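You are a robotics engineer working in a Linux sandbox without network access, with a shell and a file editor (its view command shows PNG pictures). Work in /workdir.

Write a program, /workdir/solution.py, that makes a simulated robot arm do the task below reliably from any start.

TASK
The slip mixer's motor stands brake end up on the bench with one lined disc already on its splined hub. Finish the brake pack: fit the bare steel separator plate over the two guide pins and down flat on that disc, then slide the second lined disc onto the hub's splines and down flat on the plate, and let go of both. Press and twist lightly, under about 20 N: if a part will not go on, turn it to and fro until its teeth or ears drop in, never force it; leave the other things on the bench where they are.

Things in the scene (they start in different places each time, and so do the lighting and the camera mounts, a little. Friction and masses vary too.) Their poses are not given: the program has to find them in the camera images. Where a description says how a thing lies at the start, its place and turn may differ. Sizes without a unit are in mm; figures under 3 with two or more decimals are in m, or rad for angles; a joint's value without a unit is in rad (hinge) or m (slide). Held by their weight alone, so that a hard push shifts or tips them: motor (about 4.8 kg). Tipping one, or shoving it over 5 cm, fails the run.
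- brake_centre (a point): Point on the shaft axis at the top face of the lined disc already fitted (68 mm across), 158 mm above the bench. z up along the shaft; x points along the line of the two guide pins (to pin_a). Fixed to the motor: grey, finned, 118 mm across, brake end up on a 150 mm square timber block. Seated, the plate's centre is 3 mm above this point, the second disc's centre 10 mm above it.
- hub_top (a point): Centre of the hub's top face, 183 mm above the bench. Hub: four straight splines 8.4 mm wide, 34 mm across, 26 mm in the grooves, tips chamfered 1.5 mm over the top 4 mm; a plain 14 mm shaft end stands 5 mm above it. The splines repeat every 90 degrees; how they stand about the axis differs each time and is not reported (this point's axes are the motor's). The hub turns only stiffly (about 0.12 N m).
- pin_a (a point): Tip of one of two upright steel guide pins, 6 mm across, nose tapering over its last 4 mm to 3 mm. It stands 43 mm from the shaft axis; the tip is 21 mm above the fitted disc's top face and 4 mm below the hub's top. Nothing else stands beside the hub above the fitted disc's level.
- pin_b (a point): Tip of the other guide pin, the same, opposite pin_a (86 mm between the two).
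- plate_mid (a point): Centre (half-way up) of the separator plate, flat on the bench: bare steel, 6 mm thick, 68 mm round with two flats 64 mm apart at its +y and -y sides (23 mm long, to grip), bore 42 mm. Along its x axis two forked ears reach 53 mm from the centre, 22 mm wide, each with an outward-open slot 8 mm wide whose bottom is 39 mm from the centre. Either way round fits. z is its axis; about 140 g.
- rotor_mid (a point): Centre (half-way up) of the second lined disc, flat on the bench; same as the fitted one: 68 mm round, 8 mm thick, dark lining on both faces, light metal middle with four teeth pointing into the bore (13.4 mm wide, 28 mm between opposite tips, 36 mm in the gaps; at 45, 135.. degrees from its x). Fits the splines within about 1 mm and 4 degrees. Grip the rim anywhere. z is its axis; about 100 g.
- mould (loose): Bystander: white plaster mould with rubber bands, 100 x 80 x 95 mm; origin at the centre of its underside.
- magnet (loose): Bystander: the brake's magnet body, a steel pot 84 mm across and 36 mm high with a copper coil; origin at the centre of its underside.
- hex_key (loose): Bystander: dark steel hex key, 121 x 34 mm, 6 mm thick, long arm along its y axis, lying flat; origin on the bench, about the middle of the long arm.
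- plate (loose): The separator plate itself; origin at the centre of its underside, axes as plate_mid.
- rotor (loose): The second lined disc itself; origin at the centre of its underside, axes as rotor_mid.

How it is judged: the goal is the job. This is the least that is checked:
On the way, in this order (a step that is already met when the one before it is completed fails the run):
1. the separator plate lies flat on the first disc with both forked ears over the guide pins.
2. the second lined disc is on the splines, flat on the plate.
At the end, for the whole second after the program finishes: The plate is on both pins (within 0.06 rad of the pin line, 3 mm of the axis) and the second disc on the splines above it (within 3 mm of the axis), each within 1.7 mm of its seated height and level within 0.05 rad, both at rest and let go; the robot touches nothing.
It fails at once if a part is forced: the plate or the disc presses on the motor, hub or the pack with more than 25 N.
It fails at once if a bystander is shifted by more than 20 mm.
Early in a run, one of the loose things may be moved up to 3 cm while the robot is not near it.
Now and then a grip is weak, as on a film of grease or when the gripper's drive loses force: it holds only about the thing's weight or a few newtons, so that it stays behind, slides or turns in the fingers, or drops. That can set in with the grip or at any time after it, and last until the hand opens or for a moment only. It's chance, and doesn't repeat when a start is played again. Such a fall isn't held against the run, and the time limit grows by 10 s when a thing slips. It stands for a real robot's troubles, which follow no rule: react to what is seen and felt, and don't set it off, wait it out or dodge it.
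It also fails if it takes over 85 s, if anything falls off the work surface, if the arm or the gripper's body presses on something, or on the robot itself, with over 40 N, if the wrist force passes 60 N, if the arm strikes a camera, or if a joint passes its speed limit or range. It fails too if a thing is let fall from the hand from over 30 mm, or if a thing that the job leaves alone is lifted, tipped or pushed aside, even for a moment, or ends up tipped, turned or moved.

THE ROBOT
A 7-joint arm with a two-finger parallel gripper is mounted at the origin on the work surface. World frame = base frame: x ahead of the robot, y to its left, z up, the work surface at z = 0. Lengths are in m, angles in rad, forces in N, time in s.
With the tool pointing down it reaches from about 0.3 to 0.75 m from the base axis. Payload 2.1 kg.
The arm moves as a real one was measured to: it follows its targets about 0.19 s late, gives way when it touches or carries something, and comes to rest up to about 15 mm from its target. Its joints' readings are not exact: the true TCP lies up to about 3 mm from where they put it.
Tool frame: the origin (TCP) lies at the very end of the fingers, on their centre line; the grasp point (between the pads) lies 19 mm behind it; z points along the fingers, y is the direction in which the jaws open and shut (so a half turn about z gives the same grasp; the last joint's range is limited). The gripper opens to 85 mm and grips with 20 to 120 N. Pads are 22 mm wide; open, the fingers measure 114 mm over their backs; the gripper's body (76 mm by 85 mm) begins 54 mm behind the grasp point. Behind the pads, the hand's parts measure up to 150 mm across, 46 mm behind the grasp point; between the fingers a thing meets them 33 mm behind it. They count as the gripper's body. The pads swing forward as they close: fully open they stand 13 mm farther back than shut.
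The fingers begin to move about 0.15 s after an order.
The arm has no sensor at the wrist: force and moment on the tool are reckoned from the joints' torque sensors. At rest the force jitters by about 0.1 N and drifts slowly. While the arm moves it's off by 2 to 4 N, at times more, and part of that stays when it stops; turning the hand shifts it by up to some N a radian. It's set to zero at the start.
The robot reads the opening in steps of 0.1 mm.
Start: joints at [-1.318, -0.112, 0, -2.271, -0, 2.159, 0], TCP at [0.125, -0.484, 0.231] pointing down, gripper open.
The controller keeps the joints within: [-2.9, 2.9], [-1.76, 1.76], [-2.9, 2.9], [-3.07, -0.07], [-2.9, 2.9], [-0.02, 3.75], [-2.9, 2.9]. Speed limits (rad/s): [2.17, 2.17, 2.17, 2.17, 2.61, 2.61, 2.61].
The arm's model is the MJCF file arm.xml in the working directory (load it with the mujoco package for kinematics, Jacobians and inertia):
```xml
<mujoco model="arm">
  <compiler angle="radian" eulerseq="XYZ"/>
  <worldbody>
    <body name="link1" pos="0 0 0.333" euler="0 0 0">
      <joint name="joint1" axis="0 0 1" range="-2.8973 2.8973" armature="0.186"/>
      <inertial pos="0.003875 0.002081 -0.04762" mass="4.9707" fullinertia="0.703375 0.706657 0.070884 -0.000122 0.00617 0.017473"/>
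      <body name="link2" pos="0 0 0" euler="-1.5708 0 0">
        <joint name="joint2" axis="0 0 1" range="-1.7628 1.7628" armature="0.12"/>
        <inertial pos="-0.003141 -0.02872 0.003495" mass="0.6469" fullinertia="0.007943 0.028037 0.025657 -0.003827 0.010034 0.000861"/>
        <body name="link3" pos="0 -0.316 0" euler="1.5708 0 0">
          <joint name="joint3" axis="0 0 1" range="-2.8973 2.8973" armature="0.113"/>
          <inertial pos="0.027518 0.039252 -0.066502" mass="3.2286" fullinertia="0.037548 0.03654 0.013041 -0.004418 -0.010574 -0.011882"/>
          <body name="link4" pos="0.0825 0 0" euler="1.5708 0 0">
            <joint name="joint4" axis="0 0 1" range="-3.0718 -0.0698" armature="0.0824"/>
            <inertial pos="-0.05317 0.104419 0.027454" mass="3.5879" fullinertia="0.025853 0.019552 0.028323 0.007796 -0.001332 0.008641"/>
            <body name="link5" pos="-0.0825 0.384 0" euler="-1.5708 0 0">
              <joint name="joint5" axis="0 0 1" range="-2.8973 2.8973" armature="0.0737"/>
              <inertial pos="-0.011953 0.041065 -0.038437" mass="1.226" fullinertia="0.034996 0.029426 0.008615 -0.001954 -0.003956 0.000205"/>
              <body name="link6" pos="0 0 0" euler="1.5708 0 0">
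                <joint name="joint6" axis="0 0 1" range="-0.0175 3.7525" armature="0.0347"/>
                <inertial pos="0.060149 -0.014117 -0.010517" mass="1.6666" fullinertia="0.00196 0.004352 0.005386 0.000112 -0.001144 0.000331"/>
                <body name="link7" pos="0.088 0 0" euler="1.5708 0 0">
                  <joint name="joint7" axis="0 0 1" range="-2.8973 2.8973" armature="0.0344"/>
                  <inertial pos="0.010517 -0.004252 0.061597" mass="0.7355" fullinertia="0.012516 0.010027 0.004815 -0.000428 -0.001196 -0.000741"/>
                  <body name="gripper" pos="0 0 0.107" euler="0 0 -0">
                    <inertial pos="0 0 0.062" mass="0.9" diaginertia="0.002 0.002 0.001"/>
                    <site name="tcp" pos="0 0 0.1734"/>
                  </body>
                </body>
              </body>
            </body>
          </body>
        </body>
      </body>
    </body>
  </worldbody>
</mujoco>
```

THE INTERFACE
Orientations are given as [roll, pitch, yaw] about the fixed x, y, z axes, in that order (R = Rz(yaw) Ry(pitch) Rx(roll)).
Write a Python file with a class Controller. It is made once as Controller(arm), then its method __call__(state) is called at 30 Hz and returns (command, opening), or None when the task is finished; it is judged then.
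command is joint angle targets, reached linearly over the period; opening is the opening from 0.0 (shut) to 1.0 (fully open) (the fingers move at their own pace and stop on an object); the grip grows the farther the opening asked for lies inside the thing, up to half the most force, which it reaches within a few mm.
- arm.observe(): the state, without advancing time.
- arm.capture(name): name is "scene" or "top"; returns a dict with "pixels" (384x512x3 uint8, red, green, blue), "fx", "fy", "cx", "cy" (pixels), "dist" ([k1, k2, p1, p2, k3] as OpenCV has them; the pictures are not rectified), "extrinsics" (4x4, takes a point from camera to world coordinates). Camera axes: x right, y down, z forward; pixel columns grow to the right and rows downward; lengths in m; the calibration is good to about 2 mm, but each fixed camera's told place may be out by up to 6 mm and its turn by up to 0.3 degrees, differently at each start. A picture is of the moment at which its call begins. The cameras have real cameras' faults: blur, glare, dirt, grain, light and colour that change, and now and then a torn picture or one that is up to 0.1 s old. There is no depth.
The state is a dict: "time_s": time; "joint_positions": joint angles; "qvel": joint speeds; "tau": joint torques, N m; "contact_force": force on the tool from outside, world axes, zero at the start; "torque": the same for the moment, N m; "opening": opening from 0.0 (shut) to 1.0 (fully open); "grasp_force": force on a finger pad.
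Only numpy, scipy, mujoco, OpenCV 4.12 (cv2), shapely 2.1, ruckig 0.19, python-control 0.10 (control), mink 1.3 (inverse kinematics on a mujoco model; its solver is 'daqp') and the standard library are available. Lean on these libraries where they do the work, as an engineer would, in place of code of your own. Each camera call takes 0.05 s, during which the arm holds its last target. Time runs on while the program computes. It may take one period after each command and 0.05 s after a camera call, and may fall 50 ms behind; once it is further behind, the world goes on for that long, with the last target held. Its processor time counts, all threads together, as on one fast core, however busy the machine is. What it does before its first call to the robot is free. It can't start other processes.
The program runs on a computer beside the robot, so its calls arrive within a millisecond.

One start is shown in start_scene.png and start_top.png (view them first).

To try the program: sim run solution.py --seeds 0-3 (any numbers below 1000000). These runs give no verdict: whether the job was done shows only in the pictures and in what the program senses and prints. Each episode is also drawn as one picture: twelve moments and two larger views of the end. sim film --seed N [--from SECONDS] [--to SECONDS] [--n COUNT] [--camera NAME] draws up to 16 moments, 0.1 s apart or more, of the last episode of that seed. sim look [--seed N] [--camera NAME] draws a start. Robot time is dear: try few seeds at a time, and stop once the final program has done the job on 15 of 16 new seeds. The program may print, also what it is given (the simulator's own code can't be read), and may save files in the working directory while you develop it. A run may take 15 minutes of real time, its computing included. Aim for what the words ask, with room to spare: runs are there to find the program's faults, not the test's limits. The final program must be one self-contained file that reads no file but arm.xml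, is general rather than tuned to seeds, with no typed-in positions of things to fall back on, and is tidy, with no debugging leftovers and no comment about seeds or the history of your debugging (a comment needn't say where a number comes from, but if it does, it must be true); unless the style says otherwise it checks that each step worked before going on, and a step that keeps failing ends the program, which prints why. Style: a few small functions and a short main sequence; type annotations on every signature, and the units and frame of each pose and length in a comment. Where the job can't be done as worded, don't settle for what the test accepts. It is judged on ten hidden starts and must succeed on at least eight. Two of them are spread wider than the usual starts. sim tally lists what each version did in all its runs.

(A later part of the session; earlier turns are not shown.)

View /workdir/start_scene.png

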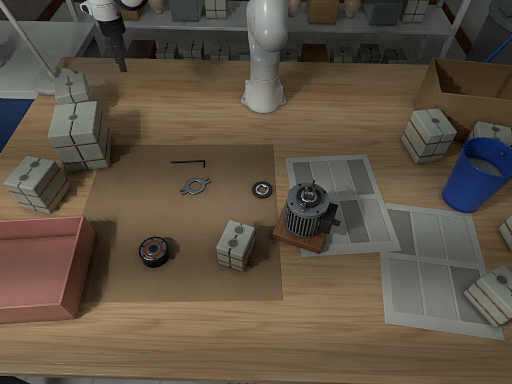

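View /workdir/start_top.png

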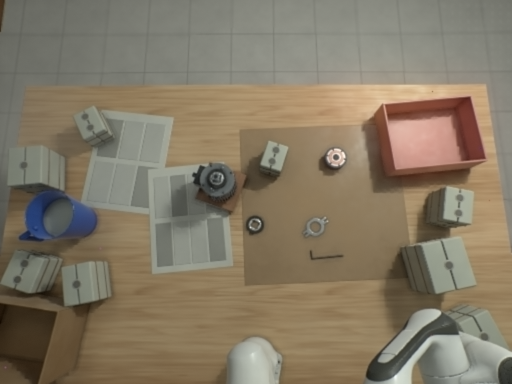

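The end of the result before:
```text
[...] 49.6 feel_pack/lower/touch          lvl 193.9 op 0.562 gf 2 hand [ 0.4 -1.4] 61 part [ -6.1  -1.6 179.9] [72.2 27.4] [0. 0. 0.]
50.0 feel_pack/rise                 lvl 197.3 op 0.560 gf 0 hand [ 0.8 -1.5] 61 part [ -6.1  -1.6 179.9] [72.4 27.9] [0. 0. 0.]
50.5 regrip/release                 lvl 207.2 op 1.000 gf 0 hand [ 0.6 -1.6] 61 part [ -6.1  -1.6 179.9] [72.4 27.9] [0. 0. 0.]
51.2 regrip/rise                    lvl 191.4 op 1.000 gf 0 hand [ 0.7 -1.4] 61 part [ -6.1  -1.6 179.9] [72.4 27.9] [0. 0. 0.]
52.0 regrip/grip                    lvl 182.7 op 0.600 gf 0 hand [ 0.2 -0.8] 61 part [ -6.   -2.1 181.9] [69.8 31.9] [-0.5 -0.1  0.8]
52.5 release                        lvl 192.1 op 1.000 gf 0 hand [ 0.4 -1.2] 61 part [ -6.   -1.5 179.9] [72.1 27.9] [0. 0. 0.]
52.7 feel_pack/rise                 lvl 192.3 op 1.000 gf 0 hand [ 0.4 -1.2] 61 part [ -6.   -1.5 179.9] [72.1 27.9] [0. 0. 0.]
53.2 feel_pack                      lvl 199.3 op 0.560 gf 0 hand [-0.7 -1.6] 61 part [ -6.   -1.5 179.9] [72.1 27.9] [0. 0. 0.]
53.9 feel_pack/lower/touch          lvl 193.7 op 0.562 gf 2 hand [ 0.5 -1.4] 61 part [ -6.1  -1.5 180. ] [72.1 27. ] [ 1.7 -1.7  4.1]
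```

```bash
cd /workdir; PYTHONPATH=dev python - <<'E'
from ed import Ed
e=Ed(); rep,between=e.rep,e.between
between("class Dropped(","def heading","")
rep("raise Dropped(","raise Failed("); rep("raise Askew(","raise Failed(")
rep("GRIP, FEEL = 0.6, 0.56","GRIP, FEEL = 0.55, 0.56")
rep('self.state["opening"] < self.held.opening - 0.07','self.state["opening"] < GRIP + 0.04')
between("    def grip(self","# ---------------------------------------------------------------- the job",'''    def grip(self, part: Part) -> Steps:
        """Close gently on `part` and check that it is held."""
        for self.opening in np.linspace(1.0, part.opening - 0.04, 18):
            yield from self.wait()
        self.opening = GRIP
        yield from self.wait(0.4)
        if self.state["opening"] < GRIP + 0.06 or self.state["grasp_force"] < 20:
            raise Failed(f"no firm grip on the {part.name}")
        self.held = part

    def release(self) -> Steps:
        """Stop pressing and open the fingers."""
        self.held, self.press, self.opening = None, 0.0, 1.0
        yield from self.wait(0.45)
        self.pivot(0.0)


''')
rep('''            stalled = max(speeds) > 0.7 * TOUCH[0] and speeds[-1] < 0.15 * TOUCH[0]
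            return behind > (0.0008 if stalled else 0.003)
''','''            if speeds[-1] > 0.15 * TOUCH[0]:
                return behind > 0.003
            return behind > (0.0008 if max(speeds) > 0.7 * TOUCH[0] else 0.002)
''')
rep("swing + 0.0007","swing + 0.0004")
rep('''        hand.datum += hand.level
''','''        if abs(hand.state["opening"] - part.opening) > 0.035:
            yield from hand.release()
            raise Failed(f"the {part.name} is gripped askew")
        hand.datum += hand.level
''')
between("    def put_back","    def slide(self",'''    def put_back(self) -> Steps:
        """Lift the held part off the motor and set it down where it was picked up."""
        hand = self.hand
        hand.press = 0.0
        if np.linalg.norm(hand.pose[:2] - self.axis) < 0.03:
            yield from hand.rise(max(hand.pose[2], SHAFT_LEVEL), NEAR)
        yield from self.travel(self.source + [0, 0, 0.055, 0])
        yield from hand.lower(-0.01)

    def regrip(self, part: Part, top: float) -> Steps:
        """Grip `part`, caught on the motor with its top at level `top`, deep enough for any tilt."""
        hand = self.hand
        yield from hand.release()
        yield from hand.move([*hand.goal[:3], self.pin_yaw], NEAR)
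        tips = min(DISC.seat + 0.002, top - part.thickness)  # m, level once the fingers have closed
        yield from hand.lower(tips + tips_behind(1.0) - tips_behind(part.opening))
        yield from hand.grip(part)

''')
between("    def install(self","class Controller",'''    def take_stock(self, part: Part) -> Steps:
        """Let go. True if `part` is seated; if it is held or caught instead, return it to the bench."""
        hand = self.hand
        for _ in range(5):
            try:
                if hand.held:
                    yield from self.put_back()
                yield from hand.release()
                excess = -np.inf  # m, of the pack's height over that with `part` seated
                if np.linalg.norm(hand.pose[:2] - self.axis) < 0.06:
                    top = yield from self.feel_pack(part)
                    excess = top - part.seat - part.thickness
                    print(f"the pack's top is {excess * 1000:+.1f} mm from that of a seated {part.name}")
                if excess < SEAT_TOLERANCE:
                    hand.opening = 1.0
                    yield from hand.move([*hand.goal[:2], CARRY_LEVEL, hand.goal[3]], FAST)
                    return excess > -SEAT_TOLERANCE
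                yield from self.regrip(part, top)
            except Failed as why:
                print(why)
        raise Failed(f"the {part.name} cannot be got back to the bench")

    def install(self, part: Part) -> Steps:
        """Fetch and fit `part`, starting over until it is felt to be seated."""
        for _ in range(4):
            try:
                yield from self.fetch(part)
                yield from self.fit(part)
                self.hand.held = None
            except Failed as why:
                print(why)
            if (yield from self.take_stock(part)):
                return
        raise Failed(f"the {part.name} could not be fitted")


''')
rep("DT = 1 / 30  # s\n","SEAT_TOLERANCE = 0.003  # m, on a level felt with the hand\nDT = 1 / 30  # s\n")
rep("return hand.level < part.seat + 0.003","return hand.level < part.seat + SEAT_TOLERANCE")
between("    def sight(self","    def approach",'''    def sight(self, part: Part) -> Steps:
        """Flat pose of `part` on the bench and the views showing it; backs off if the arm hides it."""
        for next_pose in (self.home, np.r_[self.axis, CARRY_LEVEL, self.pin_yaw]):
            try:
                return self.eyes.find(part, self.eyes.look(), WORKSPACE, self.motor)
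            except Failed:
                yield from self.travel(next_pose)
        raise Failed(f"the {part.name} is not on the bench")  # the hand is left where it can feel for it

''')
e.save()
m=Ed('/workdir/dev/mock.py'); m.rep('polycoef="0 .1 -9.6 0 0"','polycoef="-.00964 .757 -20 0 0"'); m.rep("-.0131","-.0136"); m.save()
m=Ed('/workdir/dev/m1.py'); m.rep("s.grip>20: st['on']","s.grip>20 and c.hand.held: st['on']"); m.rep("t0=r.uniform(6,42)","t0=r.uniform(7,17) if r.random()<.4 else r.uniform(28,42)"); m.rep("[.6,1.,2.,3.]","[.3,.6,1.,2.]"); m.save()
E
export OMP_NUM_THREADS=1 OPENBLAS_NUM_THREADS=1; time python dev/m1.py 0-7;  python dev/m1.py 20-55 weak
```

```text
0 True t=49.6 peak 11.3 side 6.5 centres 2 vmax 0.59 -0.2 plate; -0.2 disc; done; 
1 True t=44.5 peak 13.4 side 5.9 centres 1 vmax 0.59 -0.3 plate; -0.4 disc; done; 
2 True t=53.5 peak 12.5 side 9.7 centres 2 vmax 0.55 -0.5 plate; the disc has moved; -0.2 disc; done; 
3 True t=45.4 peak 13.1 side 11.8 centres 1 vmax 0.52 -0.0 plate; -0.0 disc; done; 
4 True t=42.1 peak 10.7 side 6.0 centres 1 vmax 0.66 -0.2 plate; the disc has moved; +0.1 disc; done; 
5 True t=46.5 peak 12.1 side 9.1 centres 1 vmax 0.56 +0.1 plate; +0.4 disc; done; 
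6 True t=48.5 peak 11.5 side 9.4 centres 2 vmax 0.66 -0.4 plate; -0.0 disc; done; 
7 True t=47.6 peak 13.0 side 5.8 centres 1 vmax 0.47 -0.6 plate; -0.5 disc; done; 
20 True t=51.9 peak 10.3 side 6.9 centres 2 vmax 0.47 -0.3 plate; [weak 38.3 1.0 2.0 fit/land/set_down/lower/touch]; -0.2 disc; done; 
21 True t=47.1 peak 11.4 side 5.8 centres 2 vmax 0.53 -0.3 plate; [weak 30.4 1.0 0.6 fit/land/travel/rise]; -0.4 disc; done; 
22 True t=47.1 peak 10.0 side 7.2 centres 2 vmax 0.55 -0.3 plate; [weak 32.2 0.3 2.0 fit/land/travel]; -0.1 disc; done; 
23 True t=48.2 peak 11.0 side 6.3 centres 1 vmax 0.52 -0.0 plate; the disc has moved; [weak 30.5 1.0 0.6 fit/land/travel]; +0.3 disc; done; 
24 True t=74.8 peak 16.3 side 12.3 centres 2 vmax 0.59 -0.4 plate; [weak 31.2 99.0 0.3 fit/land/travel/rise]; +27.8 disc; -0.3 disc; done; 
25 True t=46.9 peak 14.5 side 8.1 centres 1 vmax 0.49 -0.4 plate; [weak 39.0 1.0 2.0 fit/slide]; -0.5 disc; done; 
26 True t=56.6 peak 11.7 side 9.3 centres 3 vmax 0.68 -0.1 plate; [weak 34.9 0.3 0.6 fit]; -0.1 disc; done; 
27 True t=61.9 peak 12.5 side 8.7 centres 2 vmax 0.48 [weak 16.4 99.0 0.3 fit/centre/halve]; the plate sticks part way down; the plate slipped out of the fingers; the plate is not on the bench; -0.2 plate; -0.6 disc; done; 
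28 True t=43.7 peak 11.5 side 10.6 centres 1 vmax 0.57 [weak 9.1 1.0 0.6 fit/land/travel]; -0.0 plate; +0.2 disc; done; 
29 True t=72.7 peak 12.2 side 9.9 centres 3 vmax 0.47 -0.4 plate; [weak 34.6 99.0 0.6 fit/rise]; the part meets nothing sideways; the disc has moved; -0.4 disc; done; 
30 True t=46.4 peak 13.6 side 7.3 centres 1 vmax 0.65 [weak 9.4 99.0 2.0 fit/land/travel]; -0.4 plate; -0.4 disc; done; 
31 True t=70.2 peak 14.9 side 9.7 centres 1 vmax 0.58 -0.2 plate; [weak 29.1 99.0 0.6 fit/land/travel]; +19.0 disc; +0.0 disc; done; 
32 True t=56.3 peak 12.0 side 11.6 centres 3 vmax 0.70 -0.0 plate; [weak 36.4 1.0 1.0 fit/centre/halve/touch]; -0.0 disc; done; 
33 True t=58.0 peak 12.0 side 8.6 centres 3 vmax 0.47 [weak 15.1 0.3 1.0 fit/centre/halve/touch]; -0.5 plate; -0.1 disc; done; 
34 True t=49.7 peak 13.4 side 11.1 centres 2 vmax 0.51 -0.4 plate; the disc has moved; the disc has moved; [weak 35.2 0.3 0.6 fit/land/travel]; -0.4 disc; done; 
35 False t=50.8 peak 21.7 side 16.2 centres 1 vmax 0.47 -0.4 plate; [weak 35.1 1.0 1.0 fit/centre/halve/touch]; the disc slipped out of the fingers; +7.3 disc; no firm grip on the disc; +6.9 disc; the hand ran into something; the hand ran into something; the disc slipped out of the fingers; giving up: the disc cannot be got back to the bench; 
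36 True t=59.5 peak 16.0 side 8.2 centres 3 vmax 0.46 -0.4 plate; [weak 32.4 0.3 2.0 fit/land/travel/rise]; -0.2 disc; done; 
37 True t=58.3 peak 11.3 side 5.2 centres 2 vmax 0.60 [weak 7.7 0.3 0.3 fit/land/travel/rise]; the plate slipped out of the fingers; -0.2 plate; -0.2 disc; done; 
38 True t=71.3 peak 10.9 side 6.4 centres 1 vmax 0.57 -0.5 plate; the disc has moved; [weak 31.9 99.0 0.6 fit/land/travel]; +19.1 disc; +0.1 disc; done; 
39 True t=44.3 peak 10.5 side 6.4 centres 1 vmax 0.60 -0.0 plate; [weak 39.0 1.0 1.0 fit/sink]; +0.4 disc; done; 
40 True t=75.7 peak 24.5 side 18.7 centres 2 vmax 0.47 -0.2 plate; [weak 36.1 1.0 0.3 fit/centre/halve/touch]; the disc slipped out of the fingers; +22.7 disc; -0.1 disc; done; 
41 True t=71.6 peak 11.0 side 6.1 centres 3 vmax 0.53 -0.1 plate; [weak 36.7 99.0 1.0 fit/land/set_down/lower/touch]; the part meets nothing sideways; +0.1 disc; done; 
42 True t=92.5 peak 25.3 side 8.9 centres 4 vmax 0.47 -0.6 plate; [weak 42.0 99.0 0.3 fit/slide]; +18.5 disc; -0.3 disc; done; 
43 True t=48.6 peak 12.9 side 5.9 centres 2 vmax 0.66 [weak 8.7 1.0 1.0 fit/land/travel/rise]; -0.2 plate; -0.3 disc; done; 
44 True t=89.8 peak 12.7 side 10.3 centres 5 vmax 0.70 -0.0 plate; the disc has moved; [weak 41.7 0.3 1.0 fit/slide]; the part meets nothing sideways; +0.1 disc; done; 
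45 True t=70.9 peak 10.9 side 6.1 centres 1 vmax 0.47 -0.3 plate; [weak 28.9 99.0 0.6 fit/land/travel/rise]; +18.8 disc; -0.2 disc; done; 
46 True t=44.4 peak 11.3 side 5.1 centres 1 vmax 0.47 -0.3 plate; [weak 31.8 0.3 2.0 fit]; -0.4 disc; done; 
47 True t=84.5 peak 13.4 side 8.7 centres 2 vmax 0.57 -0.2 plate; [weak 33.3 99.0 0.6 fit]; the part meets nothing sideways; the disc slipped out of the fingers; the disc is not on the bench; +18.7 disc; -0.3 disc; done; 
48 True t=89.3 peak 13.0 side 9.4 centres 3 vmax 0.53 -0.1 plate; [weak 39.0 1.0 1.0 fit/slide]; +18.9 disc; -0.1 disc; done; 
49 True t=78.4 peak 13.5 side 13.3 centres 3 vmax 0.50 -0.8 plate; [weak 35.7 99.0 1.0 fit/rise]; the disc slipped out of the fingers; +15.5 disc; -0.2 disc; done; 
50 True t=59.9 peak 11.4 side 5.8 centres 2 vmax 0.46 [weak 9.6 1.0 0.3 fit/land/travel]; the plate slipped out of the fingers; -6.5 plate; -0.5 plate; -0.1 disc; done; 
51 False t=33.4 peak 0.0 side 0.0 centres 0 vmax 0.32 no firm grip on the plate; no firm grip on the plate; no firm grip on the plate; no firm grip on the plate; giving up: the plate could not be fitted; 
52 True t=72.2 peak 11.2 side 6.4 centres 2 vmax 0.53 -0.2 plate; [weak 33.1 99.0 1.0 fit/land/travel]; +19.0 disc; -0.0 disc; done; 
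53 True t=66.7 peak 11.3 side 6.5 centres 2 vmax 0.64 [weak 9.6 99.0 0.3 fit/land/travel]; the plate slipped out of the fingers; -6.1 plate; -0.1 plate; -0.2 disc; done; 
54 True t=93.0 peak 19.2 side 18.3 centres 3 vmax 0.59 -0.8 plate; [weak 35.6 99.0 0.3 fit]; the part meets nothing sideways; the disc is not on the bench; +23.0 disc; -0.2 disc; done; 
55 True t=67.8 peak 12.0 side 8.8 centres 3 vmax 0.53 the part meets nothing sideways; [weak 37.2 99.0 0.3 fit/centre/halve/touch]; the plate slipped out of the fingers; -0.5 plate; -0.2 disc; done; 

real	0m48.987s
user	2m58.266s
sys	0m0.688s
```

```bash
cd /workdir; python dev/an2.py 51 plate 0 16; python dev/an2.py 55 plate 7 24; python dev/an2.py 35 disc 34 52; python dev/an2.py 42 disc 42 56;  python dev/an2.py 27 plate 16 30
```

```text
== 51
4.6 fetch/approach/travel          lvl 124.6 op 1.000 gf 0 hand [ -80.9 -573.5] 53 part [ -87.8 -566.3   -0. ] [52.6  0. ] [0. 0. 0.]
6.2 fetch                          lvl 16.1 op 1.000 gf 0 hand [ -80.9 -573.5] 53 part [ -87.8 -566.3   -0. ] [52.6  0. ] [0. 0. 0.]
7.2 fetch/lower/touch              lvl -1.1 op 1.000 gf 3 hand [ -81.2 -573.1] 53 part [ -87.8 -566.3   -0. ] [52.6  0. ] [-2.   1.5  4.7]
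7.8 fetch/rise                     lvl 7.6 op 1.000 gf 0 hand [ -81.3 -573. ] 53 part [ -87.8 -566.3   -0. ] [52.6  0. ] [0. 0. 0.]
8.8 fetch/grip                     lvl 5.3 op 0.554 gf 3 hand [ -80.4 -573.4] 53 part [ -80.5 -571.3    0. ] [52.8  0. ] [-2.6  1.9 13.1]
9.3 take_stock/release             lvl 4.6 op 1.000 gf 0 hand [ -82.7 -572. ] 53 part [ -84.5 -568.8   -0. ] [51.8  0. ] [0. 0. 0.]
10.5 take_stock                     lvl 235.3 op 1.000 gf 0 hand [ -82.8 -572. ] 53 part [ -84.5 -568.8   -0. ] [51.8  0. ] [0. 0. 0.]
12.3 fetch/approach/travel          lvl 123.5 op 1.000 gf 0 hand [ -77.7 -575.4] 52 part [ -84.5 -568.8   -0. ] [51.8  0. ] [0. 0. 0.]
13.8 fetch                          lvl 15.6 op 1.000 gf 0 hand [ -77.4 -575.6] 52 part [ -84.5 -568.8   -0. ] [51.8  0. ] [0. 0. 0.]
14.9 fetch/lower/touch              lvl -1.1 op 1.000 gf 3 hand [ -77.9 -575.5] 52 part [ -84.5 -568.8   -0. ] [51.8  0. ] [-1.9  1.4  4.6]
15.4 fetch/rise                     lvl 7.5 op 1.000 gf 0 hand [ -78.  -575.5] 52 part [ -84.5 -568.8   -0. ] [51.8  0. ] [0. 0. 0.]
== 55
7.4 fetch/rise                     lvl 8.6 op 1.000 gf 0 hand [-111.6 -613. ] 35 part [-117.8 -614.9   -0. ] [35.1  0. ] [0. 0. 0.]
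8.4 fetch/grip                     lvl 0.7 op 0.712 gf 60 hand [-111.6 -613. ] 35 part [-116.5 -617.2    0. ] [34.6  0. ] [0.4 0.1 1. ]
9.3 fit/land/travel/rise           lvl 197.4 op 0.712 gf 60 hand [-111.7 -613. ] 35 part [-116.6 -617.2  197. ] [34.6  0. ] [-0.   0.  -1.2]
11.9 fit/land/travel                lvl 194.9 op 0.712 gf 60 hand [5.5 2.4] -23 part [  1.9   3.  194.9] [-23.    0.2] [ 0.1  0.  -1.4]
11.9 fit/land/set_down/lower/touch  lvl 197.0 op 0.712 gf 60 hand [5.7 2.4] -23 part [  2.1   3.1 197. ] [-23.    0.4] [ 0.1  0.  -1.3]
12.1 fit/land/slide                 lvl 195.8 op 0.712 gf 60 hand [4.2 1.7] -23 part [  0.6   2.4 195.9] [-23.    0.2] [-0.  -0.  -1.3]
12.4 fit/land/set_down/lower/touch  lvl 193.4 op 0.712 gf 60 hand [4.1 1.3] -23 part [  0.6   1.9 193.4] [-23.    0.2] [-0.  -0.  -1.3]
12.8 fit/rise                       lvl 199.4 op 0.712 gf 60 hand [4.3 1.4] -23 part [  0.7   2.  199.4] [-23.    0.4] [ 0.   0.  -1.3]
13.0 fit                            lvl 195.1 op 0.712 gf 60 hand [3.4 0.9] -23 part [ -0.2   1.5 195.2] [-23.    0.2] [-0.  -0.  -1.4]
16.9 fit/centre/halve/touch         lvl 195.9 op 0.712 gf 60 hand [3.7 1.3] -23 part [  0.1   2.  195.9] [-23.    0.3] [ 0.   0.  -1.4]
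17.1 take_stock/put_back/rise       lvl 195.8 op 0.712 gf 60 hand [4.2 1.6] -23 part [  0.7   2.3 195.8] [-23.    0.3] [ 0.   0.  -1.4]
17.4 take_stock/put_back/travel/rise lvl 204.1 op 0.712 gf 60 hand [4.5 1.8] -23 part [  0.9   2.4 203.9] [-23.    0.4] [ 0.   0.  -1.5]
20.4 take_stock/put_back/travel     lvl 56.5 op 0.713 gf 60 hand [-111.2 -612.7] 35 part [-114.9 -616.    56.6] [34.6  0.2] [ 0.  -0.  -1.4]
23.4 take_stock/put_back/lower/touch lvl 0.1 op 0.713 gf 60 hand [-111.4 -613. ] 35 part [-115.1 -616.3    0.2] [34.7  0.2] [-0.7  0.7  1.4]
23.8 take_stock/release             lvl 8.0 op 1.000 gf 0 hand [-111.1 -613.2] 35 part [-115.  -616.3   -0. ] [34.7  0. ] [0. 0. 0.]
== 35
34.2 fit/centre/halve/touch         lvl 185.0 op 0.757 gf 60 hand [-0.8 -3.7] 82 part [ -1.7  -7.5 184.5] [142.5   0.2] [ 0.6  0.  -1. ]
34.7 fit/centre/halve               lvl 185.0 op 0.757 gf 60 hand [2.9 2.5] 83 part [  2.1  -1.3 184.5] [142.7   0.2] [-0.1  0.  -1. ]
36.1 fit/centre/halve/touch         lvl 189.8 op 0.797 gf 0 hand [-3.4  9.1] 82 part [ -6.3   1.  181.2] [152.5  12.1] [0. 0. 0.]
36.6 take_stock/release             lvl 192.5 op 1.000 gf 0 hand [-4.5  8. ] 82 part [ -7.7   1.8 180.7] [144.5  33.4] [0. 0. 0.]
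36.8 take_stock/feel_pack/rise      lvl 192.2 op 1.000 gf 0 hand [-3.9  7.4] 83 part [ -7.7   1.8 180.7] [144.5  33.4] [0. 0. 0.]
37.4 take_stock/feel_pack           lvl 199.6 op 0.560 gf 0 hand [0.9 1.7] 83 part [ -7.7   1.8 180.7] [144.5  33.4] [0. 0. 0.]
38.7 take_stock/feel_pack/lower/touch lvl 179.3 op 0.562 gf 1 hand [1.3 0.9] 82 part [ -8.    1.9 181.2] [144.6  34.7] [-1.7 -0.1  4.1]
39.2 take_stock/feel_pack/rise      lvl 182.7 op 0.560 gf 0 hand [1.5 1.1] 82 part [ -7.8   1.8 180.7] [145.2  33.5] [0. 0. 0.]
39.6 take_stock/regrip/release      lvl 193.0 op 1.000 gf 0 hand [1.3 1. ] 82 part [ -7.8   1.8 180.7] [145.2  33.5] [0. 0. 0.]
40.9 take_stock/regrip              lvl 193.0 op 1.000 gf 0 hand [1.3 1. ] 35 part [ -7.9   1.8 180.7] [145.2  33.5] [0. 0. 0.]
42.2 take_stock/regrip/lower/touch  lvl 172.2 op 1.000 gf 0 hand [1.2 1. ] 35 part [ -7.9   1.8 180.7] [145.2  33.5] [0. 0. 0.]
43.2 take_stock/regrip/grip         lvl 165.2 op 0.604 gf 48 hand [-2.5 11. ] 35 part [ -9.2   2.9 185.6] [148.1  43.4] [-7.1 11.8  8.3]
43.7 take_stock/release             lvl 170.4 op 1.000 gf 0 hand [ 2.7 -3.5] 34 part [ -4.1   1.  181. ] [154.9  29.4] [0. 0. 0.]
44.0 take_stock/feel_pack/rise      lvl 181.9 op 1.000 gf 0 hand [ 4.7 -7.3] 34 part [ -3.6   0.8 180.9] [157.1  30.2] [0. 0. 0.]
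44.6 take_stock/feel_pack           lvl 198.8 op 0.560 gf 0 hand [ 2.5 -0.9] 34 part [ -3.6   0.8 180.9] [157.1  30.2] [0. 0. 0.]
45.9 take_stock/feel_pack/lower/touch lvl 178.9 op 0.560 gf 0 hand [1.6 0.5] 34 part [ -3.6   3.7 180. ] [154.6  29.9] [-1.  -0.7  2.8]
46.4 take_stock/feel_pack/rise      lvl 182.0 op 0.560 gf 0 hand [2.1 0.5] 34 part [ -3.6   3.6 180. ] [154.5  29.7] [0. 0. 0.]
46.9 take_stock/regrip/release      lvl 192.5 op 1.000 gf 0 hand [1.7 0.3] 34 part [ -3.6   3.6 180. ] [154.5  29.7] [0. 0. 0.]
47.2 take_stock/regrip              lvl 192.2 op 1.000 gf 0 hand [1.7 0.3] 34 part [ -3.6   3.6 180. ] [154.5  29.7] [0. 0. 0.]
48.4 take_stock/regrip/lower/touch  lvl 172.4 op 1.000 gf 0 hand [1.6 0.2] 34 part [ -3.6   3.6 180. ] [154.5  29.7] [0. 0. 0.]
49.4 take_stock/regrip/grip         lvl 167.2 op 0.671 gf 60 hand [-1.5  7.2] 35 part [ -3.5   3.1 181.7] [155.3  33.8] [-10.2   6.4   8.9]
== 42
42.1 fit/slide                      lvl 181.5 op 0.764 gf 0 hand [-2.  -2.3] 62 part [ -1.1   0.1 183. ] [107.1   0. ] [0. 0. 0.]
43.5 fit/sink                       lvl 163.6 op 0.780 gf 0 hand [-3.4 -2.3] 61 part [ -2.4   0.1 183. ] [103.6   0.1] [-3.6  0.9  8.3]
44.0 take_stock/release             lvl 170.0 op 1.000 gf 0 hand [-2.4 -2.5] 61 part [ -1.6  -0.2 183. ] [103.6   0.1] [0. 0. 0.]
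44.3 take_stock/feel_pack/rise      lvl 184.7 op 1.000 gf 0 hand [-1.6 -3.7] 61 part [ -1.6  -0.2 183. ] [103.6   0.1] [0. 0. 0.]
44.9 take_stock/feel_pack           lvl 200.5 op 0.560 gf 0 hand [ 0.8 -1.6] 61 part [ -1.6  -0.2 183. ] [103.6   0.1] [0. 0. 0.]
45.6 take_stock/feel_pack/lower/touch lvl 190.5 op 0.560 gf 0 hand [-0.1 -1.7] 61 part [ -1.6  -0.2 183. ] [103.7   0.1] [-1.4 -0.5  4.3]
46.1 take_stock/feel_pack/rise      lvl 194.8 op 0.560 gf 0 hand [ 0.4 -1.6] 61 part [ -1.6  -0.2 183. ] [103.6   0.1] [0. 0. 0.]
46.6 take_stock/regrip/release      lvl 204.6 op 1.000 gf 0 hand [ 0.2 -1.6] 61 part [ -1.6  -0.2 183. ] [103.6   0.1] [0. 0. 0.]
47.6 take_stock/regrip              lvl 204.7 op 1.000 gf 0 hand [ 0.2 -1.6] 28 part [ -1.6  -0.2 183. ] [103.6   0.1] [0. 0. 0.]
49.5 take_stock/regrip/lower/touch  lvl 171.9 op 1.000 gf 0 hand [ 0.1 -1.6] 29 part [ -1.6  -0.2 183. ] [103.6   0.1] [0. 0. 0.]
50.5 take_stock/regrip/grip         lvl 165.8 op 0.757 gf 60 hand [ 0.1 -1.6] 29 part [ -1.5  -1.3 183. ] [102.4   1.9] [ 0.  -0.4  1.1]
51.4 take_stock/put_back/rise       lvl 194.3 op 0.759 gf 60 hand [ 0.3 -1.5] 29 part [ -1.4  -1.3 211.5] [102.4   1.7] [-0. -0. -1.]
51.8 take_stock/put_back/travel/rise lvl 208.1 op 0.759 gf 60 hand [ 0.3 -1.5] 29 part [ -1.3  -1.2 225.1] [102.4   1.7] [ 0.  0. -1.]
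54.1 take_stock/put_back/travel     lvl 57.1 op 0.758 gf 60 hand [ -46.2 -357.6] -2 part [ -46.8 -356.8   74.1] [72.1  1.7] [-0. -0. -1.]
== 27
16.0 fit/centre/halve/touch         lvl 181.0 op 0.713 gf 60 hand [-3.7 -6.1] -31 part [ -2.6  -4.3 181.1] [-30.8   0.2] [ 1.6  2.2 -1.5]
16.5 fit/centre/halve               lvl 180.4 op 0.714 gf 0 hand [-1.3 -1. ] -31 part [ -0.2   0.8 179. ] [-30.8   0.3] [-0.9 -1.5 -1.6]
16.8 fit                            lvl 181.3 op 0.703 gf 0 hand [-0.8 -1.7] -31 part [  0.2   0.3 158. ] [-30.8   0. ] [0. 0. 0.]
17.8 fit/set_down/lower/touch       lvl 164.0 op 0.653 gf 0 hand [-1.5 -1.6] -31 part [  0.2   0.3 158. ] [-30.8   0. ] [-0.5 -0.5  2.4]
18.3 fit/set_down/sink              lvl 164.0 op 0.669 gf 0 hand [-1.2 -1. ] -31 part [  0.2   0.3 158. ] [-30.8   0.1] [1.6 1.5 9.6]
21.8 fit/slide                      lvl 164.0 op 0.724 gf 0 hand [-1.4 -1.8] -37 part [ -1.3  -0.2 158. ] [-30.6   0. ] [1.5 0.  3.1]
22.7 take_stock/put_back/rise       lvl 194.2 op 0.681 gf 0 hand [-1.1 -1.7] -37 part [ -1.3  -0.2 158. ] [-30.6   0. ] [0. 0. 0.]
23.1 take_stock/put_back/travel/rise lvl 208.9 op 0.661 gf 0 hand [-1.1 -1.7] -37 part [ -1.3  -0.2 158. ] [-30.6   0. ] [0. 0. 0.]
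24.3 take_stock/put_back/travel     lvl 229.8 op 0.592 gf 0 hand [   3.5 -317.8] -66 part [ -1.3  -0.2 158. ] [-30.6   0. ] [0. 0. 0.]
24.7 take_stock/release             lvl 240.2 op 1.000 gf 0 hand [   3.1 -360.9] -70 part [ -1.3  -0.2 158. ] [-30.6   0. ] [0. 0. 0.]
25.0 take_stock                     lvl 239.7 op 1.000 gf 0 hand [   3.7 -358.6] -69 part [ -1.3  -0.2 158. ] [-30.6   0. ] [0. 0. 0.]
25.0 fetch/approach/sight/travel/rise lvl 239.7 op 1.000 gf 0 hand [   3.6 -358.7] -69 part [ -1.3  -0.2 158. ] [-30.6   0. ] [0. 0. 0.]
27.9 fetch/approach/sight/travel    lvl 247.0 op 1.000 gf 0 hand [-452.5 -679. ] -75 part [ -1.3  -0.2 158. ] [-30.6   0. ] [0. 0. 0.]
27.9 fetch/approach/sight/travel/rise lvl 246.7 op 1.000 gf 0 hand [-453.2 -679.1] -75 part [ -1.3  -0.2 158. ] [-30.6   0. ] [0. 0. 0.]
```

```bash
cd /workdir; PYTHONPATH=dev python - <<'E'
from ed import Ed
e=Ed(); rep,between=e.rep,e.between
rep('''        self.opening, self.press = 1.0, 0.0  # asked for; N downward, which frees the height
        self.held: Part | None = None
''','''        self.opening = 1.0  # asked for
        self.press = 0.0  # N, downward; while it is on, the height is left free
        self.afloat = False  # x and y are left free
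        self.held = 0.0  # the opening at which a part was gripped; 0 while the hand is empty
''')
between("        if self.press:\n            self.goal[2] = self.pose[2]","        speed = keep",'''        free = [0, 1] * self.afloat + [2] * bool(self.press)
        self.goal[free] = self.pose[free]
        past.append(self.joints_for(self.goal))
        keep = np.eye(7) - np.linalg.pinv(jacobian)[:, free] @ jacobian[free]  # removes the free axes
''')
between("    def wait(self","    def rise(self",'''    def wait(self, seconds: float) -> Steps:
        """Let time pass."""
        for _ in range(round(seconds / DT)):
            yield

    def lost(self) -> bool:
        """Whether the fingers are closing where the held part should be."""
        return self.state["opening"] < self.held - 0.04 and self.state["grasp_force"] < 5

    def check_grip(self) -> None:
        """Fail if the held part is gone."""
        if self.lost():
            self.held = 0.0
            raise Failed("the part slipped out of the fingers")

    def move(self, pose: Any, speed: tuple[float, float], until: Callable[[], bool] = lambda: False) -> Steps:
        """Go to a hand pose. Returns True at once, still under way, if `until` comes true."""
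        path, out, target, fast = self.path, ruckig.OutputParameter(4), np.array(pose, float), speed is FAST
        way = abs(target[:3] - self.goal[:3]) + 1e-9
        path.max_velocity = [*(speed[0] * np.maximum(way / np.linalg.norm(way), 0.4)), speed[1]]
        path.max_acceleration = [1.2 if fast else 0.25] * 3 + [4.0]
        path.max_jerk = [6.0 if fast else 3.0] * 3 + [30.0]
        force, arrived = self.force, 0  # N before the move; periods since the path's end
        while arrived < 4 or (fast and arrived < 15 and not self.steady()):
            if self.press:
                target[2] = self.goal[2]
            path.current_position, path.target_position = self.goal, target
            arrived += self.planner.update(path, out) == ruckig.Result.Finished
            out.pass_to_input(path)
            self.goal = np.array(out.new_position)
            yield
            if not fast:  # a fast move is not broken off for a lost part
                self.check_grip()
            if until() and not self.lost():
                return True
            if np.linalg.norm(self.force - force) > 18:
                self.stop()
                raise Failed("the hand ran into something")
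        self.check_grip()
        return False

    def steady(self) -> bool:
        """Whether the hand is at rest near its goal."""
        return np.linalg.norm(self.velocity) < 0.008 and np.linalg.norm(self.lag[:3]) < 0.0015

''')
between("        points, speeds = [], [0.0]","        if not (yield from self.move([*target",'''        points, speeds, pushes = [], [], []

        def blocked() -> bool:
            points.append(self.pose[:3])
            speeds.append(self.velocity @ direction)
            pushes.append(-self.state["contact_force"] @ direction)
            behind = self.lag[:3] @ direction
            if speeds[-1] > 0.15 * TOUCH[0] or pushes[-1] < min(pushes) + 1.5:
                return behind > 0.0035
            return behind > (0.0008 if max(speeds) > 0.7 * TOUCH[0] else 0.002)

''')
between("    def grip(self","        self.pivot(0.0)",'''    def grip(self, part: Part) -> Steps:
        """Close gently on `part`, giving way sideways and keeping the fingertips at their level."""
        tips = self.goal[2] + tips_behind(1.0) + 0.0004  # m, a hair above what they may stand on
        self.afloat = True
        for self.opening in np.linspace(1.0, part.opening - 0.04, 18):
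            self.goal[2] = tips - tips_behind(max(self.opening, part.opening))
            yield
        self.opening = GRIP
        yield from self.wait(0.4)
        self.afloat = False
        self.stop()
        if self.state["opening"] < GRIP + 0.04 or self.state["grasp_force"] < 20:
            raise Failed(f"no firm grip on the {part.name}")
        self.held = self.state["opening"]

    def release(self) -> Steps:
        """Stop pressing and open the fingers."""
        self.held, self.press, self.opening = 0.0, 0.0, 1.0
        yield from self.wait(0.45)
''')
between("        swing = tips_behind","        yield from hand.grip(part)","")
between("        tips = min(DISC.seat","        yield from hand.grip(part)","        yield from hand.lower(min(DISC.seat + 0.002, top - part.thickness))\n")
rep("            yield from hand.wait()\n","            yield\n            hand.check_grip()\n")
rep("self.hand.held = None","self.hand.held = 0.0")
rep('''                    hand.opening = 1.0
                    yield from hand.move([*hand.goal[:2], CARRY_LEVEL, hand.goal[3]], FAST)
''','''                    hand.opening = 1.0
                    height = CARRY_LEVEL if hand.pose[2] > HOVER_LEVEL else HOVER_LEVEL
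                    yield from hand.move([*hand.goal[:2], height, hand.goal[3]], FAST)
''')
between("        for _ in range(2):\n            yaw = self.easy_yaw","            away =",'''        jaws = clearest_yaw(views, pose[:2])  # rad, for a part that can be gripped anywhere
        for _ in range(2):
            yaw = self.easy_yaw(pose if part is PLATE else np.r_[pose[:2], jaws])
''')
rep("again, views = self","again, _ = self")
rep("            if np.linalg.norm(again[:2] - pose[:2]) < 0.003 and abs(wrap(again[2] - pose[2], part.symmetry)) < 0.1:\n","            turned = abs(wrap(again[2] - pose[2], part.symmetry)) > (0.05 if part is PLATE else 0.25)\n            if np.linalg.norm(again[:2] - pose[:2]) < 0.003 and not turned:\n")
e.save()
m=Ed('/workdir/dev/m1.py'); m.rep("S.advance(1/30,*o)","pk=S.peak; S.advance(1/30,*o)\n            if S.peak>max(pk,19): print(f'<{S.peak:.0f}N {S.d.time:.1f} {log[-1][\"tag\"]}>')"); m.save()
E
export OMP_NUM_THREADS=1 OPENBLAS_NUM_THREADS=1; time python dev/m1.py 0-15;  python dev/m1.py 24-55 weak
```

```text
0 True t=49.3 peak 10.8 side 6.6 centres 2 vmax 0.62 -0.2 plate; -0.2 disc; done; 
1 True t=47.4 peak 13.8 side 8.5 centres 1 vmax 0.66 -0.4 plate; -0.4 disc; done; 
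2 True t=52.7 peak 14.6 side 6.5 centres 2 vmax 0.55 -0.4 plate; -0.2 disc; done; 
3 True t=45.5 peak 14.3 side 14.1 centres 1 vmax 0.52 -0.1 plate; -0.3 disc; done; 
4 True t=49.6 peak 11.1 side 10.4 centres 2 vmax 0.67 -0.1 plate; -0.0 disc; done; 
5 True t=53.7 peak 12.9 side 9.0 centres 2 vmax 0.56 +0.1 plate; -0.0 disc; done; 
6 True t=52.0 peak 11.4 side 6.6 centres 2 vmax 0.47 -1.0 plate; -0.3 disc; done; 
7 True t=45.8 peak 11.3 side 10.3 centres 1 vmax 0.47 -0.5 plate; -0.4 disc; done; 
8 True t=52.0 peak 11.6 side 6.3 centres 2 vmax 0.48 -0.8 plate; -0.5 disc; done; 
9 True t=49.4 peak 12.2 side 6.2 centres 2 vmax 0.51 -0.3 plate; -0.4 disc; done; 
10 True t=43.7 peak 10.1 side 9.2 centres 1 vmax 0.47 -0.3 plate; -0.3 disc; done; 
11 True t=50.5 peak 10.1 side 9.1 centres 2 vmax 0.50 -0.1 plate; -0.0 disc; done; 
12 True t=50.1 peak 11.9 side 11.6 centres 2 vmax 0.59 -0.5 plate; -0.3 disc; done; 
13 True t=45.7 peak 11.0 side 4.2 centres 0 vmax 0.66 -0.1 plate; no firm grip on the disc; -0.1 disc; done; 
14 True t=50.9 peak 10.3 side 7.3 centres 2 vmax 0.46 -0.1 plate; -0.2 disc; done; 
15 True t=77.3 peak 11.0 side 7.9 centres 3 vmax 0.54 -0.3 plate; the hand ran into something; the hand ran into something; -0.3 disc; done; 
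24 True t=70.8 peak 22.2 side 6.3 centres 2 vmax 0.67 -0.4 plate; [weak 30.8 99.0 0.3 fit/land/travel/rise]; +23.9 disc; <21N 66.5 take_stock/release>; <22N 66.5 take_stock/release>; -0.2 disc; done; 
25 True t=43.3 peak 12.0 side 9.1 centres 1 vmax 0.46 -0.5 plate; -0.7 disc; done; 
26 True t=39.1 peak 13.5 side 4.3 centres 1 vmax 0.58 -0.1 plate; -0.2 disc; done; 
27 True t=45.2 peak 12.4 side 7.0 centres 2 vmax 0.48 [weak 16.4 99.0 0.3 fit/centre/halve]; the part slipped out of the fingers; -0.2 plate; -0.7 disc; done; 
28 True t=44.6 peak 11.6 side 7.4 centres 1 vmax 0.57 [weak 9.1 1.0 0.6 fit/land/travel]; +0.0 plate; +0.1 disc; done; 
29 True t=77.2 peak 14.8 side 6.9 centres 2 vmax 0.46 -0.3 plate; [weak 34.6 99.0 0.6 fit/land/travel]; +18.6 disc; -0.4 disc; done; 
30 True t=43.7 peak 14.6 side 9.6 centres 1 vmax 0.56 [weak 9.4 99.0 2.0 fit/land/travel]; -0.4 plate; -0.4 disc; done; 
31 True t=35.4 peak 10.2 side 2.7 centres 0 vmax 0.62 -0.2 plate; [weak 29.1 99.0 0.6 fit/land/set_down/lower/touch]; +0.0 disc; done; 
32 True t=68.3 peak 10.1 side 9.6 centres 3 vmax 0.47 -0.5 plate; [weak 36.4 1.0 1.0 fit/centre/halve/touch]; the disc has shifted in the fingers; +0.0 disc; done; 
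33 True t=76.0 peak 12.7 side 9.6 centres 3 vmax 0.47 [weak 15.1 0.3 1.0 fit/centre/halve/touch]; the plate sticks part way down; -0.6 plate; -0.1 disc; done; 
34 True t=48.2 peak 13.6 side 6.5 centres 2 vmax 0.51 -0.2 plate; [weak 35.2 0.3 0.6 fit]; -0.2 disc; done; 
35 False t=84.3 peak 12.9 side 8.2 centres 1 vmax 0.55 -0.5 plate; [weak 35.1 1.0 1.0 fit/centre/halve/touch]; the part slipped out of the fingers; +6.7 disc; the part slipped out of the fingers; the disc is not on the bench; -8.3 disc; the disc is not on the bench; -8.3 disc; the disc is not on the bench; -8.3 disc; giving up: the disc could not be fitted; 
36 True t=51.2 peak 12.3 side 11.4 centres 2 vmax 0.46 -0.4 plate; [weak 32.2 0.3 2.0 fit/land/travel/rise]; -0.3 disc; done; 
37 True t=55.6 peak 10.8 side 10.0 centres 2 vmax 0.63 [weak 7.7 0.3 0.3 fit/land/travel/rise]; the part slipped out of the fingers; -0.2 plate; -0.5 disc; done; 
38 True t=99.1 peak 11.5 side 6.2 centres 3 vmax 0.57 -0.5 plate; [weak 31.9 99.0 0.6 fit]; the part meets nothing sideways; the part slipped out of the fingers; +19.0 disc; the hand ran into something; the hand ran into something; +0.1 disc; done; 
39 True t=103.7 peak 12.6 side 7.6 centres 3 vmax 0.64 -0.1 plate; [weak 39.0 1.0 1.0 fit/slide]; +19.3 disc; the hand ran into something; the hand ran into something; -0.3 disc; done; 
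40 True t=76.3 peak 27.1 side 24.2 centres 2 vmax 0.47 -0.3 plate; [weak 36.1 1.0 0.3 fit/centre/halve/touch]; <27N 37.2 fit/centre/halve/touch>; the part slipped out of the fingers; +17.7 disc; -0.2 disc; done; 
41 True t=71.4 peak 9.8 side 8.6 centres 3 vmax 0.59 -0.1 plate; [weak 36.7 99.0 1.0 fit/centre/halve/touch]; the disc has shifted in the fingers; +0.1 disc; done; 
42 False t=90.3 peak 24.9 side 8.5 centres 2 vmax 0.55 -0.5 plate; [weak 42.0 99.0 0.3 fit/slide]; <25N 43.5 take_stock/release>; +5.6 disc; the part slipped out of the fingers; the disc is not on the bench; -8.4 disc; the disc is not on the bench; -8.4 disc; the disc is not on the bench; -8.4 disc; giving up: the disc could not be fitted; 
43 True t=49.9 peak 12.2 side 9.3 centres 2 vmax 0.66 [weak 8.1 1.0 1.0 fit/land/travel/rise]; -0.2 plate; -0.3 disc; done; 
44 True t=44.7 peak 15.9 side 6.1 centres 1 vmax 0.54 +0.0 plate; +0.1 disc; done; 
45 True t=70.6 peak 13.6 side 10.2 centres 1 vmax 0.47 -0.7 plate; [weak 28.9 99.0 0.6 fit/land/travel/rise]; +18.7 disc; -0.3 disc; done; 
46 True t=43.7 peak 11.4 side 5.1 centres 1 vmax 0.47 -0.3 plate; [weak 31.8 0.3 2.0 fit]; -0.4 disc; done; 
47 True t=79.9 peak 15.1 side 8.6 centres 2 vmax 0.53 -0.4 plate; [weak 33.3 99.0 0.6 fit]; the disc has shifted in the fingers; the part slipped out of the fingers; +19.4 disc; -0.4 disc; done; 
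48 True t=44.5 peak 24.4 side 5.2 centres 1 vmax 0.47 -0.1 plate; [weak 39.0 1.0 1.0 fit/sink]; <24N 40.0 fit/sink>; -0.2 disc; done; 
49 True t=79.5 peak 13.0 side 6.6 centres 4 vmax 0.50 -0.6 plate; [weak 35.7 99.0 1.0 fit]; the part meets nothing sideways; -0.4 disc; done; 
50 False t=54.9 peak 4.7 side 2.0 centres 0 vmax 0.63 [weak 9.6 1.0 0.3 fit/land/travel]; the part slipped out of the fingers; -6.4 plate; the plate is not on the bench; -6.4 plate; the plate is not on the bench; -6.4 plate; the plate is not on the bench; -6.4 plate; giving up: the plate could not be fitted; 
51 True t=57.2 peak 11.1 side 7.4 centres 2 vmax 0.55 [weak 16.3 0.3 2.0 fit/centre/halve/touch]; -0.7 plate; no firm grip on the disc; -0.8 disc; done; 
52 True t=74.9 peak 14.1 side 8.1 centres 2 vmax 0.53 -0.5 plate; [weak 33.1 99.0 1.0 fit/land/travel]; +18.7 disc; -0.4 disc; done; 
53 False t=33.3 peak 8.9 side 3.3 centres 0 vmax 0.64 [weak 9.6 99.0 0.3 fit/land/travel]; the part slipped out of the fingers; -6.1 plate; the plate lies too close to the motor to be gripped; -6.1 plate; the plate lies too close to the motor to be gripped; -6.1 plate; the plate lies too close to the motor to be gripped; -6.1 plate; giving up: the plate could not be fitted; 
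54 True t=84.4 peak 12.5 side 9.6 centres 3 vmax 0.68 -1.2 plate; [weak 35.6 99.0 0.3 fit]; the part meets nothing sideways; the part slipped out of the fingers; the disc is not on the bench; +23.1 disc; -0.6 disc; done; 
55 True t=81.3 peak 12.3 side 9.2 centres 3 vmax 0.49 -0.3 plate; [weak 37.2 99.0 0.3 fit]; the part meets nothing sideways; the part slipped out of the fingers; +28.3 disc; -0.6 disc; done; 

real	1m42.723s
user	6m0.099s
sys	0m0.770s
```

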